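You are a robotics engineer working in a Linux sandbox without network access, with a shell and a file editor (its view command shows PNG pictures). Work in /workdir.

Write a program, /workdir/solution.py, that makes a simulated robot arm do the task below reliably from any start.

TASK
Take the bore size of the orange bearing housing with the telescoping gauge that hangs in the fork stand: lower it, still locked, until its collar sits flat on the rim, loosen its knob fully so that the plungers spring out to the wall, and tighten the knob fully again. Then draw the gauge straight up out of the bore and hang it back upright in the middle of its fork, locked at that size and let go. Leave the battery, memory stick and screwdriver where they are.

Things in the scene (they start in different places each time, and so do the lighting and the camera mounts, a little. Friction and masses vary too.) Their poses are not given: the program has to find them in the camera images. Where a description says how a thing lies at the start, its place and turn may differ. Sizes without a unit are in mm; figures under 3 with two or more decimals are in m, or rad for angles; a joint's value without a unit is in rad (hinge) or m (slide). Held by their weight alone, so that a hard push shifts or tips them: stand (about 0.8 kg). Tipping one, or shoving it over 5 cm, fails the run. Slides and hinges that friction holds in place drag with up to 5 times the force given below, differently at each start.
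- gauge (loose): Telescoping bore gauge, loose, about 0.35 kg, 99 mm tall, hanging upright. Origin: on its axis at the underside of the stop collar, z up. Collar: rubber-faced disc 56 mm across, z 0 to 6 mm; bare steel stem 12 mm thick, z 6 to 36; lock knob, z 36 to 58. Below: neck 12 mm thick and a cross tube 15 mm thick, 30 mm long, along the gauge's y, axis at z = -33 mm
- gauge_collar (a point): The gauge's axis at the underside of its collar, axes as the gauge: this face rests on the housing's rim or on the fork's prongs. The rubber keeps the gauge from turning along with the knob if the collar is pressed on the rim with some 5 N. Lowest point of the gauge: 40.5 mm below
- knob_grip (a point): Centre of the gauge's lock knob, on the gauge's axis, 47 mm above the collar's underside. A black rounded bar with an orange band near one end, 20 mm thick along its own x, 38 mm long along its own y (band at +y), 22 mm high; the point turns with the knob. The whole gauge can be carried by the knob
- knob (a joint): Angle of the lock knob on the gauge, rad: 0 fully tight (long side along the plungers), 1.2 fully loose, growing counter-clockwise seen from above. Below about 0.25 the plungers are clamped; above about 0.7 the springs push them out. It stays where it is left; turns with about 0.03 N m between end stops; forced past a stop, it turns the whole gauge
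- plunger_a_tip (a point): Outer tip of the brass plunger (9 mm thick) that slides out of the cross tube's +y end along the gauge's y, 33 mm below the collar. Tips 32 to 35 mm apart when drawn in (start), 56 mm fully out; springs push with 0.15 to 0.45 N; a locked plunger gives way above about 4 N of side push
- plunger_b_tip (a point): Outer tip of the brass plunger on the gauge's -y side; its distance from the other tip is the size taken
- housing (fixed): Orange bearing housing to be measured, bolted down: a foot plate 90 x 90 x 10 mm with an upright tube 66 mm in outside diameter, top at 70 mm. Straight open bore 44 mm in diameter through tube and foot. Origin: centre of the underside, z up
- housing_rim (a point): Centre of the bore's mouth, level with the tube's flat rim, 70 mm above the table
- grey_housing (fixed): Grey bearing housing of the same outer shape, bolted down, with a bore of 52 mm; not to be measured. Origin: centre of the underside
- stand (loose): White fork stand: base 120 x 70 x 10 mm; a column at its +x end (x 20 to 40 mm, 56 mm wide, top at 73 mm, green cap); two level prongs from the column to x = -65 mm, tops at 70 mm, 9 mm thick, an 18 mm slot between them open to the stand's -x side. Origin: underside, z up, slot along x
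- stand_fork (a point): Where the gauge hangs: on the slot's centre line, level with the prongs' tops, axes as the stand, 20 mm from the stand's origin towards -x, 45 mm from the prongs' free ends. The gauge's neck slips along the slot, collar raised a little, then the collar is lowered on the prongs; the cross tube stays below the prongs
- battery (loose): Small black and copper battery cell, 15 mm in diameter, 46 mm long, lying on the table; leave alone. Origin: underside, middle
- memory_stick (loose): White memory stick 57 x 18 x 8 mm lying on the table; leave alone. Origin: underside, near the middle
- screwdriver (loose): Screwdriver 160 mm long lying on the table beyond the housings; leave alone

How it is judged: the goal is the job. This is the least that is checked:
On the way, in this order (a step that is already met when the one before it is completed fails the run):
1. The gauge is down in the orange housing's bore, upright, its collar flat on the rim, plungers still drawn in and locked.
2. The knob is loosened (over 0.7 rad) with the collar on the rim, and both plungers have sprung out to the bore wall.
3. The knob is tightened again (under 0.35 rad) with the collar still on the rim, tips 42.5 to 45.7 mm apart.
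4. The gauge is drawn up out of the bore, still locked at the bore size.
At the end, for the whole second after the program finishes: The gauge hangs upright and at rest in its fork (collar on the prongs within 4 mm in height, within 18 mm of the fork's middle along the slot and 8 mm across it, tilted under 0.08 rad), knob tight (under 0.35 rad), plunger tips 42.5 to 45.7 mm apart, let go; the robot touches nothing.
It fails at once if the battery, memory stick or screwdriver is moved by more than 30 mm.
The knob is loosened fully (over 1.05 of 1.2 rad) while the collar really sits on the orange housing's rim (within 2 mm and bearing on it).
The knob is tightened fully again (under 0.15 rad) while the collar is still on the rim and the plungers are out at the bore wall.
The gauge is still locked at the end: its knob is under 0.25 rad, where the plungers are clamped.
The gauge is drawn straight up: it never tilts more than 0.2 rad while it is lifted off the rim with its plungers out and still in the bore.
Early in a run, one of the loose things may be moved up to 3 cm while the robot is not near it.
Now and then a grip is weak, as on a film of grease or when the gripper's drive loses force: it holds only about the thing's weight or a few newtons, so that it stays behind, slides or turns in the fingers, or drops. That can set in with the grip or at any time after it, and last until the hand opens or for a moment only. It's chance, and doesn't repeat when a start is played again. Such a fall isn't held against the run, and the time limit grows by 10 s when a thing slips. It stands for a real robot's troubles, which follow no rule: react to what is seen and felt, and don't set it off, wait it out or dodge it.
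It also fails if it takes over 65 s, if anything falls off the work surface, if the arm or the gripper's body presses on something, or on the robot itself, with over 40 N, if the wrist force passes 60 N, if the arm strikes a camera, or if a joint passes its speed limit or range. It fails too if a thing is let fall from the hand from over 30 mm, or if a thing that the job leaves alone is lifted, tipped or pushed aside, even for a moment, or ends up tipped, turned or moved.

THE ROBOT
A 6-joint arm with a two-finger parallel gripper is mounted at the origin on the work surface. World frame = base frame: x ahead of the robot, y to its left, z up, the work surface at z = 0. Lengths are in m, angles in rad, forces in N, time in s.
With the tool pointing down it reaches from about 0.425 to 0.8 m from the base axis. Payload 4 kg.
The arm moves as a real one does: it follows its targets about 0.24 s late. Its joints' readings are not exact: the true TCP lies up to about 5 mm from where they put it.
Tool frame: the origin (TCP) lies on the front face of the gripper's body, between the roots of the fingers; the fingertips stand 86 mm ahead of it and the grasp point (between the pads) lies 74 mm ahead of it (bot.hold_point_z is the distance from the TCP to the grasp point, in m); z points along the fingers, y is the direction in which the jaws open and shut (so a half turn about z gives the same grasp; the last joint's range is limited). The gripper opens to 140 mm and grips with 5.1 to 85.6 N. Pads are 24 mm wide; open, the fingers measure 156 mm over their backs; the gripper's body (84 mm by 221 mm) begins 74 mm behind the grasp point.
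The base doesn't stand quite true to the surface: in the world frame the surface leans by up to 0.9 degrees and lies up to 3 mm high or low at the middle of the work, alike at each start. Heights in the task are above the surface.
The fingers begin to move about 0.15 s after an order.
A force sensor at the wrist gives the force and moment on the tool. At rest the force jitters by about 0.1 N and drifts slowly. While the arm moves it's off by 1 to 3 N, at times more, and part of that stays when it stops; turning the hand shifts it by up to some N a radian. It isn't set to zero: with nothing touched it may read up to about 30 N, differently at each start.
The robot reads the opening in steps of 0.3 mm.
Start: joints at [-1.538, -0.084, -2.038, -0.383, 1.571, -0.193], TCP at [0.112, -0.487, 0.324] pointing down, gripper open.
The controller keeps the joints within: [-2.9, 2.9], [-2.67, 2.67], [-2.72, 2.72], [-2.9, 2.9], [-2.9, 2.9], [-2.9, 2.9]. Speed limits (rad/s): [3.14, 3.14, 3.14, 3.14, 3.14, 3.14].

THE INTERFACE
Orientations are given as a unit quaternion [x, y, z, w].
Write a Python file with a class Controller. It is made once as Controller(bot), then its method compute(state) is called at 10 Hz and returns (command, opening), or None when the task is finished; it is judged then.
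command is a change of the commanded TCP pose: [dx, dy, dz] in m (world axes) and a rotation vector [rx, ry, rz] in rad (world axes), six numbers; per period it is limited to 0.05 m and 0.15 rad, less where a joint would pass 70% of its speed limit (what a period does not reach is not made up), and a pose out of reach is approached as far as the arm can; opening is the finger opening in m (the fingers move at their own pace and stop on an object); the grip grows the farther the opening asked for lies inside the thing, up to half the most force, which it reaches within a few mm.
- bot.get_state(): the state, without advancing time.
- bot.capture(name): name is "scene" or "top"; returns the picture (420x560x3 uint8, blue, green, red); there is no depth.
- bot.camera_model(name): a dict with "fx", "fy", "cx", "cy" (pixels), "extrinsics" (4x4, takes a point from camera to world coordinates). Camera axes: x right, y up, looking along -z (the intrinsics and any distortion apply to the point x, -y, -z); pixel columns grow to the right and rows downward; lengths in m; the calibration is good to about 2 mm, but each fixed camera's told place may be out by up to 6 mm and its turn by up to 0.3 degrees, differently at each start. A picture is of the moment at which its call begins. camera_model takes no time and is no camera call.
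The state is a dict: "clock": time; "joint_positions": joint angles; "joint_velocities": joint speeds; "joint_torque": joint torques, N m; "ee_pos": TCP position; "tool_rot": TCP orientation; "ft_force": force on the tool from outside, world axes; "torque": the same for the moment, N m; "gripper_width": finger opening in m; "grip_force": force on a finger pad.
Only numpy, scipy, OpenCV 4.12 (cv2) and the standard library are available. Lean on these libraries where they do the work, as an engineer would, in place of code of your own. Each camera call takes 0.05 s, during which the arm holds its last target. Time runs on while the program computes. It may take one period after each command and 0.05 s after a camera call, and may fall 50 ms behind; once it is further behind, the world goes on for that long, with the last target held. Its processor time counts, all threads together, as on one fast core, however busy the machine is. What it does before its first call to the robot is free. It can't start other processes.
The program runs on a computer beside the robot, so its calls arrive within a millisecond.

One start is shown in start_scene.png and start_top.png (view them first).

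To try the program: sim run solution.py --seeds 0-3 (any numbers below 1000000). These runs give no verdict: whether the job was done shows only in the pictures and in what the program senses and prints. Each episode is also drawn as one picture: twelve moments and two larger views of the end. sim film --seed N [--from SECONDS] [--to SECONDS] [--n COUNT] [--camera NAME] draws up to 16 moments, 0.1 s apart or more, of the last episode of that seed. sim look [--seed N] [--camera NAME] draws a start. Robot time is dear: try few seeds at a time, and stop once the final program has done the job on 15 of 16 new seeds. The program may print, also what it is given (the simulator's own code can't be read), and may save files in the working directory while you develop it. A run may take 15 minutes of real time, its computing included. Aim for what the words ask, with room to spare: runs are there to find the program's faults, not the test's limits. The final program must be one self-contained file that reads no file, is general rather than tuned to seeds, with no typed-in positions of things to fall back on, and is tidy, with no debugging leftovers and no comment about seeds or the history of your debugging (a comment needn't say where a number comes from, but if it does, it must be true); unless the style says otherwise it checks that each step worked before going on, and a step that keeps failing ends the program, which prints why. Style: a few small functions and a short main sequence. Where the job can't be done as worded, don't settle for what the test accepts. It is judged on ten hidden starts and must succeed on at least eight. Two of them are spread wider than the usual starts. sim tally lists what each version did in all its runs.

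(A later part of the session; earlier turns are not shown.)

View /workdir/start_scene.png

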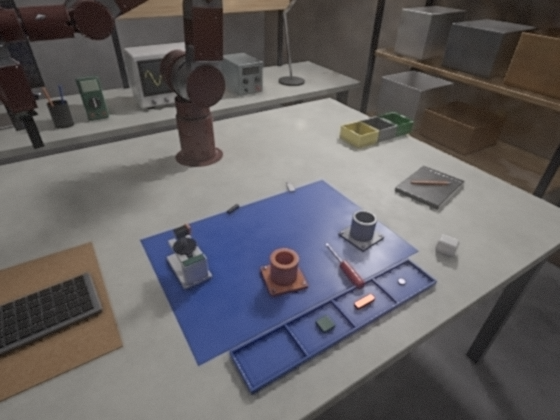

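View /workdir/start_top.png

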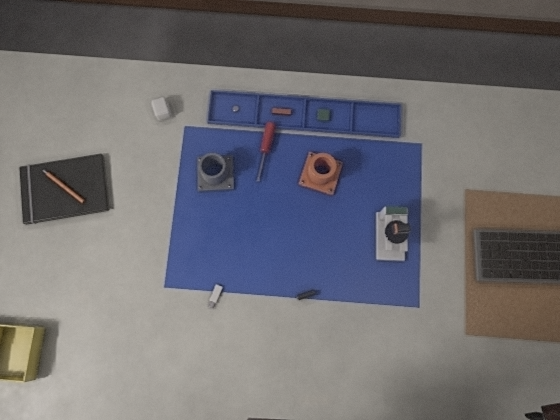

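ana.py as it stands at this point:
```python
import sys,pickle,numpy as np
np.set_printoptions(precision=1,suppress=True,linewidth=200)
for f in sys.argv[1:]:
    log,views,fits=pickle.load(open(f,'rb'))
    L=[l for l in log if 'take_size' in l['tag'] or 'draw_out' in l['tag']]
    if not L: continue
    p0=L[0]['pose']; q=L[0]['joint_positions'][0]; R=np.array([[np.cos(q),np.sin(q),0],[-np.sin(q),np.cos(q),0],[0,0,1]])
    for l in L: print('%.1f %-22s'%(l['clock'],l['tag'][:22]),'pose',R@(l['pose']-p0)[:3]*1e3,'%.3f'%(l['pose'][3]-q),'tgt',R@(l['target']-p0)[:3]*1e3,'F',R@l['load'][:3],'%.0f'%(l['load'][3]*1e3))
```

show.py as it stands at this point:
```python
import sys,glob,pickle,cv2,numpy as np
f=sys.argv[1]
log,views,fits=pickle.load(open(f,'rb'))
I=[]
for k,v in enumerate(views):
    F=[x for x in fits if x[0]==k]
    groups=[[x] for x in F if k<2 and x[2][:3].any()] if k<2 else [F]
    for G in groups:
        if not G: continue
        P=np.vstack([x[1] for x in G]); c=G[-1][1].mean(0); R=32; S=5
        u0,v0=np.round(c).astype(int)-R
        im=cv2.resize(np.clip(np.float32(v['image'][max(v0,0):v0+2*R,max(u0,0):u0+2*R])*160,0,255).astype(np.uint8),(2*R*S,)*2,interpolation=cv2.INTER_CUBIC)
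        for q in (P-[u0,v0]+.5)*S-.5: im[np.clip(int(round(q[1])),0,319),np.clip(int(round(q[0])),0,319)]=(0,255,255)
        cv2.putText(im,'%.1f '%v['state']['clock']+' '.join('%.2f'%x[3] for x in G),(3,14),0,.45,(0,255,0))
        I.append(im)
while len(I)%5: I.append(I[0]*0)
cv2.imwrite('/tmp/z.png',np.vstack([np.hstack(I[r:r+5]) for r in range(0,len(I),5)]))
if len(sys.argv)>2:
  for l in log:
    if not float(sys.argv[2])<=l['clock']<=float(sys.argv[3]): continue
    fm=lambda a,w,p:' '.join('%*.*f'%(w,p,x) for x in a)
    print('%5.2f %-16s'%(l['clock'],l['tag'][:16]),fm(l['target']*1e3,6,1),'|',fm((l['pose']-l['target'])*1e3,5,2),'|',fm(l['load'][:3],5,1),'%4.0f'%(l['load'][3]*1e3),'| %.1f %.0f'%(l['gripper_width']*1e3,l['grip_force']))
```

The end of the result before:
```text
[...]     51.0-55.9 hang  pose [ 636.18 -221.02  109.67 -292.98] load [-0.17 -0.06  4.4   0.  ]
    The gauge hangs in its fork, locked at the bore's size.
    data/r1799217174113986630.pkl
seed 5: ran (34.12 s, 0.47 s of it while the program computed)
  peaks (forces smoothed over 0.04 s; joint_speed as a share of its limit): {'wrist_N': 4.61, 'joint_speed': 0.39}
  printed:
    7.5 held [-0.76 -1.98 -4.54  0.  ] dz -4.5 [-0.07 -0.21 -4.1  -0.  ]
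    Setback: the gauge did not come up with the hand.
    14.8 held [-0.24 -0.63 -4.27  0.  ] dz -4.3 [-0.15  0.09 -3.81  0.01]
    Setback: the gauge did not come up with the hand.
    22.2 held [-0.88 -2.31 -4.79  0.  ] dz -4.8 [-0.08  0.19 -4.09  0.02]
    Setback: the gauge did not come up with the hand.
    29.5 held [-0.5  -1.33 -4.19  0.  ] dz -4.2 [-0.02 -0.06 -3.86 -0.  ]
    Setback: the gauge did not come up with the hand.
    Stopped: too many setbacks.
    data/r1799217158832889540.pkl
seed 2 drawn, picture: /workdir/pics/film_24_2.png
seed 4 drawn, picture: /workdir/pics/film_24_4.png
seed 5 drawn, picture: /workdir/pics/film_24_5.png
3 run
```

```bash
cd /workdir; python3 ana.py data/r1799217174113986630.pkl; python3 show.py data/r1799217158832889540.pkl 5 7.6; cp /tmp/z.png /tmp/a.png;  python3 show.py data/r1799217174113986630.pkl
```

View /tmp/z.png

View /tmp/a.png

```text
30.4 take_size/keep_pressed pose [0. 0. 0.] -0.009 tgt [-0.1  0.  -0.2] F [-3.1  0.3  5.3] 9
30.6 take_size/keep_pressed pose [ 0. -0. -0.] -0.009 tgt [-0.1  0.  -0.5] F [-3.8  0.3  6.1] 9
30.6 take_size/keep_pressed pose [ 0.1 -0.  -0. ] -0.009 tgt [-0.1  0.  -0.7] F [-5.   0.2  7.9] 6
30.8 take_size/keep_pressed pose [ 0.2 -0.  -0. ] -0.009 tgt [-0.1  0.  -0.9] F [-6.6 -0.1 10.3] -1
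30.9 take_size/keep_pressed pose [ 0.2 -0.  -0. ] -0.009 tgt [-0.1  0.  -1.1] F [-7.7 -0.2 11.7] 6
30.9 take_size/keep_pressed pose [ 0.4  0.  -0.1] -0.009 tgt [-0.1  0.  -1.2] F [-7.7 -0.2 12.2] 6
31.1 take_size/turn_knob/ke pose [ 0.5  0.  -0.1] -0.009 tgt [-0.1  0.  -1.3] F [-8.4 -0.3 13. ] -28
31.1 take_size/turn_knob/ke pose [ 0.5  0.  -0.1] 0.016 tgt [-0.1  0.  -1.3] F [-9.  -0.1 14.1] -26
31.2 take_size/turn_knob/ke pose [ 0.6  0.  -0.1] 0.067 tgt [-0.1  0.  -1.4] F [-8.5 -0.7 14.5] -22
31.4 take_size/turn_knob/ke pose [ 0.7  0.  -0.1] 0.134 tgt [-0.1  0.  -1.4] F [-7.9 -0.3 13.6] -24
31.4 take_size/turn_knob/ke pose [ 0.8  0.  -0.1] 0.208 tgt [-0.1  0.  -1.4] F [-6.9 -0.  12.3] -31
31.6 take_size/turn_knob/ke pose [ 1.   0.1 -0. ] 0.285 tgt [-0.1  0.  -1.5] F [-4.8 -0.2 11.7] -36
31.6 take_size/turn_knob/ke pose [ 1.1  0.1 -0. ] 0.364 tgt [-0.1  0.  -1.6] F [-4.9  0.2 11.3] -44
31.8 take_size/turn_knob/ke pose [ 1.2  0.2 -0. ] 0.444 tgt [-0.1  0.  -1.7] F [-3.3  0.5 10.4] -51
31.9 take_size/turn_knob/ke pose [ 1.3  0.2 -0. ] 0.523 tgt [-0.1  0.  -1.8] F [-1.9  0.5 10.3] -57
31.9 take_size/turn_knob/ke pose [ 1.4  0.3 -0.1] 0.603 tgt [-0.1  0.  -2. ] F [-1.6  0.7 10.1] -63
32.0 take_size/turn_knob/ke pose [ 1.6  0.4 -0.1] 0.683 tgt [-0.1  0.  -2.1] F [-1.8  0.8 10.8] -69
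32.1 take_size/turn_knob/ke pose [ 1.7  0.4 -0.1] 0.764 tgt [-0.1  0.  -2.3] F [-1.7  1.2  9.6] -68
32.2 take_size/turn_knob/ke pose [ 1.8  0.5 -0.1] 0.843 tgt [-0.1  0.  -2.4] F [-1.6  0.9 10.7] -68
32.4 take_size/turn_knob/ke pose [ 1.9  0.6 -0.1] 0.906 tgt [-0.1  0.  -2.5] F [-2.1  1.  12. ] -71
32.5 take_size/turn_knob/ke pose [ 1.9  0.7 -0.1] 0.951 tgt [-0.1  0.  -2.6] F [-3.9  1.7 12.6] -82
32.5 take_size/turn_knob/ke pose [ 2.   0.7 -0.1] 0.985 tgt [-0.1  0.  -2.7] F [-4.7  0.9 13.9] -71
32.6 take_size/turn_knob/ke pose [ 2.   0.8 -0.1] 1.014 tgt [-0.1  0.  -2.7] F [-5.8  1.1 15. ] -76
32.8 take_size/turn_knob/ke pose [ 2.   0.8 -0.1] 1.041 tgt [-0.1  0.  -2.7] F [-5.9  1.3 15.8] -81
32.9 take_size/turn_knob/ke pose [ 2.1  0.8 -0.1] 1.067 tgt [-0.1  0.  -2.7] F [-6.3  1.1 15.3] -80
33.0 take_size/turn_knob/ke pose [ 2.1  0.9 -0.1] 1.092 tgt [-0.1  0.  -2.7] F [-6.1  0.7 15.2] -78
33.0 take_size/turn_knob/ke pose [ 2.1  0.9 -0.1] 1.117 tgt [-0.1  0.  -2.7] F [-5.5  1.  15. ] -192
33.1 take_size/turn_knob/wa pose [ 2.2  0.9 -0.1] 1.141 tgt [-0.1  0.  -2.7] F [-2.6  1.5 13. ] -233
33.2 take_size/turn_knob/wa pose [ 2.3  0.9 -0.1] 1.158 tgt [-0.1  0.  -2.7] F [-1.6  1.4 12.7] -223
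33.4 take_size/turn_knob/wa pose [ 2.3  0.9 -0.1] 1.167 tgt [-0.1  0.  -2.7] F [-1.5  1.6 12.5] -230
33.5 take_size/turn_knob/ke pose [ 2.3  0.9 -0.1] 1.171 tgt [-0.1  0.  -2.8] F [-1.4  1.5 12.3] -218
33.5 take_size/turn_knob/ke pose [ 2.3  0.9 -0.1] 1.150 tgt [-0.1  0.  -2.9] F [-2.1  1.4 12.8] -15
33.6 take_size/turn_knob/ke pose [ 2.3  0.8 -0.1] 1.099 tgt [-0.1  0.  -2.9] F [-3.4  1.  14.1] -18
33.8 take_size/turn_knob/ke pose [ 2.3  0.7 -0.1] 1.033 tgt [-0.1  0.  -3. ] F [-5.   0.8 15.5] -19
33.9 take_size/turn_knob/ke pose [ 2.2  0.6 -0.1] 0.959 tgt [-0.1  0.  -2.9] F [-6.8  1.1 16.6] -16
34.0 take_size/turn_knob/ke pose [ 2.1  0.5 -0.1] 0.882 tgt [-0.1  0.  -2.9] F [-9.1 -0.2 18.3] -11
34.0 take_size/turn_knob/ke pose [ 2.1  0.4 -0.1] 0.803 tgt [-0.1  0.  -2.8] F [-11.1  -0.6  19.4] -1
34.1 take_size/turn_knob/ke pose [ 2.1  0.3 -0.1] 0.723 tgt [-0.1  0.  -2.7] F [-12.2  -1.1  19.9] -3
34.2 take_size/turn_knob/ke pose [ 2.   0.2 -0.1] 0.643 tgt [-0.1  0.  -2.5] F [-12.2  -0.6  20.2] 3
34.4 take_size/turn_knob/ke pose [ 2.   0.1 -0.1] 0.563 tgt [-0.1  0.  -2.4] F [-13.3  -1.8  21.2] 6
34.5 take_size/turn_knob/ke pose [ 2.   0.1 -0.1] 0.483 tgt [-0.1  0.  -2.2] F [-13.5  -1.7  20.6] 15
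34.5 take_size/turn_knob/ke pose [ 2.   0.  -0.1] 0.403 tgt [-0.1  0.  -2. ] F [-14.2  -1.6  22.6] 15
34.6 take_size/turn_knob/ke pose [ 1.8 -0.  -0.1] 0.324 tgt [-0.1  0.  -1.8] F [-13.8  -1.4  21.9] 26
34.8 take_size/turn_knob/ke pose [ 1.7 -0.1 -0.1] 0.261 tgt [-0.1  0.  -1.6] F [-13.1  -1.4  20.3] 22
34.9 take_size/turn_knob/ke pose [ 1.6 -0.1 -0.1] 0.216 tgt [-0.1  0.  -1.4] F [-11.5  -1.3  18.6] 32
35.0 take_size/turn_knob/ke pose [ 1.5 -0.1 -0.1] 0.182 tgt [-0.1  0.  -1.3] F [-10.   -1.3  17.6] 27
35.0 take_size/turn_knob/ke pose [ 1.5 -0.1 -0.1] 0.153 tgt [-0.1  0.  -1.2] F [-8.7 -1.2 16.4] 21
35.1 take_size/turn_knob/ke pose [ 1.4 -0.1 -0.1] 0.126 tgt [-0.1  0.  -1.2] F [-8.3 -1.1 15.8] 32
35.2 take_size/turn_knob/ke pose [ 1.4 -0.1 -0.1] 0.100 tgt [-0.1  0.  -1.2] F [-7.6 -1.2 15.3] 25
35.4 take_size/turn_knob/ke pose [ 1.3 -0.1 -0.1] 0.075 tgt [-0.1  0.  -1.2] F [-7.9 -1.4 14.6] 15
35.5 take_size/turn_knob/ke pose [ 1.3 -0.1 -0.1] 0.050 tgt [-0.1  0.  -1.2] F [-8.2 -1.3 15.4] 26
35.5 take_size/turn_knob/ke pose [ 1.2 -0.1 -0.1] 0.025 tgt [-0.1  0.  -1.2] F [-8.8 -1.3 15.6] 38
35.6 take_size/turn_knob/ke pose [ 1.2 -0.1 -0.1] -0.000 tgt [-0.1  0.  -1.1] F [-9.2 -1.3 16.1] 36
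35.8 take_size/turn_knob/ke pose [ 1.2 -0.1 -0.1] -0.025 tgt [-0.1  0.  -1.1] F [-9.7 -1.  16.3] 36
35.9 take_size/turn_knob/ke pose [ 1.3 -0.1 -0.1] -0.049 tgt [-0.1  0.  -1.1] F [-6.3 -1.2 14.1] 160
36.0 take_size/turn_knob/wa pose [ 1.4 -0.  -0. ] -0.074 tgt [-0.1  0.  -1.1] F [-2.6 -1.1 10.7] 160
36.0 take_size/turn_knob/wa pose [ 1.4 -0.  -0. ] -0.092 tgt [-0.1  0.  -1.1] F [-1.8 -0.5  9.7] 127
36.1 take_size/turn_knob/wa pose [ 1.4 -0.  -0. ] -0.101 tgt [-0.1  0.  -1.1] F [-1.6 -0.3  9.5] 122
36.2 draw_out               pose [ 1.4 -0.  -0. ] -0.105 tgt [-0.1  0.  -0.8] F [-1.4 -0.3  9.4] 126
36.4 draw_out               pose [ 1.4 -0.  -0. ] -0.107 tgt [-0.1  0.  -0.5] F [-1.5 -0.3  9.6] 120
36.5 draw_out               pose [ 1.4 -0.  -0. ] -0.108 tgt [-0.1  0.  -0.2] F [ 0.1 -0.1  7.9] 66
36.5 draw_out               pose [ 1.2 -0.1  0.1] -0.109 tgt [-0.1  0.   0.1] F [ 2.8 -0.1  5.5] 10
36.6 draw_out               pose [ 0.8 -0.1  0.1] -0.109 tgt [-0.1  0.   0.4] F [ 3.  -0.3  4.6] -11
36.8 draw_out               pose [ 0.4 -0.   0.1] -0.109 tgt [-0.1  0.   0.7] F [ 2.6 -0.4  3.6] -16
36.9 draw_out               pose [-0.1  0.   0. ] -0.109 tgt [-0.1  0.   1. ] F [ 2.2 -0.5  2.9] -7
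37.0 draw_out               pose [-0.5  0.1  0. ] -0.109 tgt [-0.1  0.   1.3] F [ 1.6 -0.5  2.3] -12
37.0 draw_out               pose [-0.8  0.1  0. ] -0.109 tgt [-0.1  0.   1.6] F [ 1.2 -0.5  1.3] -19
37.1 draw_out               pose [-1.1  0.2  0. ] -0.109 tgt [-0.1  0.   1.9] F [ 0.7 -0.5  0.3] -13
37.2 draw_out               pose [-1.4  0.2  0.1] -0.109 tgt [-0.1  0.   2.2] F [ 0.1 -0.5 -0.6] -12
37.4 draw_out               pose [-1.4  0.2  0.5] -0.109 tgt [-0.1  0.   2.6] F [-0.1 -0.5 -0.6] -7
37.5 draw_out               pose [-1.1  0.2  1. ] -0.109 tgt [-0.1  0.   3. ] F [-0.3 -0.3 -0.6] -8
37.5 draw_out               pose [-0.6  0.2  1.9] -0.109 tgt [-0.1  0.   3.5] F [-0.1 -0.6 -0.4] -4
37.6 draw_out               pose [-0.3  0.2  2.6] -0.109 tgt [-0.1  0.   4. ] F [ 0.  -0.6 -0.4] -8
37.8 draw_out               pose [-0.3  0.2  3.1] -0.109 tgt [-0.1  0.   4.7] F [ 0.1 -0.6 -0.4] -11
37.9 draw_out               pose [-0.2  0.2  3.7] -0.109 tgt [-0.1  0.   5.4] F [-0.1 -0.9 -0.5] -2
38.0 draw_out               pose [-0.1  0.2  4.4] -0.109 tgt [-0.1  0.   6.3] F [-0.1 -0.9 -0.6] -8
38.0 draw_out               pose [-0.1  0.3  5.2] -0.109 tgt [-0.1  0.   7.3] F [-0.1 -0.9 -0.6] -1
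38.1 draw_out               pose [-0.1  0.3  6.1] -0.109 tgt [-0.1  0.   8.5] F [-0.2 -1.  -0.5] -7
38.2 draw_out               pose [-0.1  0.3  7.1] -0.109 tgt [-0.1  0.  10. ] F [-0.1 -1.1 -0.5] -8
38.4 draw_out               pose [-0.1  0.3  8.3] -0.109 tgt [-0.1  0.  11.6] F [ 0.1 -1.  -0.6] -11
38.5 draw_out               pose [-0.1  0.3  9.6] -0.109 tgt [-0.1  0.  13.6] F [-0.  -1.  -0.4] -13
38.5 draw_out               pose [-0.1  0.3 11.2] -0.109 tgt [-0.1  0.  15.6] F [-0.1 -0.8 -0.5] -8
38.6 draw_out               pose [-0.   0.3 13.1] -0.109 tgt [-0.1  0.  17.6] F [-0.1 -1.4 -0.8] -7
38.8 draw_out               pose [-0.   0.3 15. ] -0.109 tgt [-0.1  0.  19.6] F [-0.5 -0.8 -0.8] -1
38.9 draw_out               pose [-0.   0.3 17. ] -0.109 tgt [-0.1  0.  21.6] F [-0.5 -1.2 -0.7] -5
39.0 draw_out               pose [-0.   0.3 18.9] -0.109 tgt [-0.1  0.  23.6] F [-0.3 -1.2 -0.8] -10
39.0 draw_out               pose [-0.   0.3 20.9] -0.109 tgt [-0.1  0.  25.6] F [-0.2 -1.2 -0.3] -1
39.1 draw_out               pose [-0.   0.3 22.9] -0.109 tgt [-0.1  0.  27.6] F [ 0.  -1.1 -0.4] -9
39.2 draw_out               pose [-0.   0.3 24.9] -0.109 tgt [-0.1  0.  29.6] F [-0.4 -0.9 -0.6] -6
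39.4 draw_out               pose [-0.1  0.3 26.9] -0.109 tgt [-0.1  0.  31.6] F [-0.2 -1.1 -0.5] -7
39.5 draw_out               pose [-0.1  0.3 28.9] -0.109 tgt [-0.1  0.  33.6] F [-0.3 -1.1 -0.6] -3
39.5 draw_out               pose [-0.1  0.3 30.9] -0.109 tgt [-0.1  0.  35.6] F [-0.  -1.4 -0.5] -2
39.6 draw_out               pose [-0.   0.4 32.9] -0.109 tgt [-0.1  0.  37.6] F [-0.1 -0.8 -0.6] -10
39.8 draw_out               pose [ 0.1  0.8 35.1] -0.109 tgt [-0.1  0.  39.6] F [-0.2 -0.3 -0.3] -9
39.9 draw_out               pose [ 0.   1.3 37.1] -0.108 tgt [-0.1  0.  41.6] F [-0.1  0.5 -0.1] 5
40.0 draw_out               pose [-0.1  1.1 38.9] -0.108 tgt [-0.1  0.  43.6] F [-0.3  0.2 -0.2] -5
40.0 draw_out               pose [-0.1  1.1 40.9] -0.108 tgt [-0.1  0.  45.6] F [-0.4  0.6 -0.1] 1
 5.08 pick_up/settle    489.8 -124.2   70.0 -536.3 |  0.23  0.42  0.32  0.11 |   1.4  -5.6  -1.2 -242 | 46.1 0
 5.17 pick_up/tare/wai  489.8 -124.2   70.0 -536.3 |  0.21  0.44  0.16  0.11 |   1.4  -5.7  -1.0 -240 | 46.1 0
 5.28 pick_up/tare/wai  489.8 -124.2   70.0 -536.3 |  0.17  0.45  0.06  0.11 |   1.4  -5.8  -1.0 -245 | 46.1 0
 5.38 pick_up           489.8 -124.2   70.0 -536.3 |  0.14  0.47 -0.02  0.11 |  -0.0   0.0  -0.1   -2 | 46.1 0
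 5.47 pick_up           489.8 -124.2   70.0 -536.3 |  0.12  0.48 -0.06  0.11 |   0.1   0.0  -0.2   -0 | 41.2 0
 5.58 pick_up           489.8 -124.2   70.0 -536.3 |  0.10  0.49 -0.09  0.11 |   0.1  -0.0  -0.1    5 | 32.9 0
 5.67 pick_up           489.8 -124.2   70.0 -536.3 | -0.01  0.87 -0.24  0.52 |  -3.2   1.8   3.2   -6 | 29.5 2
 5.78 pick_up           489.8 -124.2   70.0 -536.3 | -0.07  0.81 -0.26  0.51 |  -2.8   1.5   2.9   10 | 26.2 2
 5.88 pick_up           489.8 -124.2   70.0 -536.3 | -0.09  0.82 -0.28  0.52 |  -2.9   1.2   2.8   -5 | 23.2 2
 5.97 pick_up           489.8 -124.2   70.0 -536.3 | -0.09  0.81 -0.30  0.52 |  -2.7   1.4   2.7   -2 | 20.3 2
 6.08 pick_up           489.8 -124.2   70.0 -536.3 | -0.04  0.80 -0.29  0.44 |  -1.4   0.9   1.7  -10 | 19.9 43
 6.17 pick_up/wait      489.8 -124.2   70.0 -536.3 | -0.04  0.80 -0.30  0.40 |  -1.5   1.0   1.8    1 | 19.9 43
 6.28 pick_up/wait      489.8 -124.2   70.0 -536.3 | -0.04  0.80 -0.30  0.38 |  -1.6   1.1   1.8   -2 | 19.9 43
 6.38 pick_up/wait      489.8 -124.2   70.0 -536.3 | -0.04  0.80 -0.30  0.38 |  -1.6   1.2   1.9    1 | 19.9 43
 6.47 pick_up/move      489.8 -124.2   70.4 -536.3 | -0.04  0.80 -0.69  0.38 |  -1.6   1.2   1.9   -2 | 19.9 43
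 6.58 pick_up/move      489.8 -124.2   71.5 -536.3 | -0.04  0.80 -1.80  0.38 |  -1.6   1.1   2.0    1 | 19.9 43
 6.67 pick_up/move      489.8 -124.2   73.1 -536.3 | -0.12  0.83 -3.37  0.30 |   1.7  -0.2  -0.8    2 | 19.9 43
 6.78 pick_up/move      489.8 -124.2   74.9 -536.3 | -1.17  1.09 -5.13  0.08 |   0.2  -0.3  -3.5   -8 | 19.9 43
 6.88 pick_up/move      489.8 -124.2   76.5 -536.3 | -1.56  1.28 -5.65  0.09 |   0.0   0.4  -4.5   -3 | 19.9 43
 6.97 pick_up/move      489.8 -124.2   77.6 -536.3 | -0.54  0.77 -4.07  0.05 |   0.2   0.1  -4.0   10 | 19.9 43
 7.08 pick_up/move      489.8 -124.2   78.0 -536.3 | -0.22  0.64 -2.61  0.08 |  -0.2  -0.1  -4.0   -1 | 19.9 43
 7.17 pick_up/settle/w  489.8 -124.2   78.0 -536.3 | -0.10  0.59 -1.40  0.09 |  -0.3  -0.0  -3.8   -8 | 19.9 43
 7.28 pick_up/settle/w  489.8 -124.2   78.0 -536.3 | -0.02  0.54 -0.71  0.07 |  -0.0  -0.4  -3.8   -8 | 19.9 43
 7.38 pick_up/settle/w  489.8 -124.2   78.0 -536.3 | -0.04  0.55 -0.47  0.07 |  -0.0  -0.2  -4.0   -4 | 19.9 43
 7.47 pick_up/settle    489.8 -124.2   78.0 -536.3 | -0.03  0.55 -0.35  0.07 |  -0.1  -0.2  -4.1   -2 | 19.9 43
```

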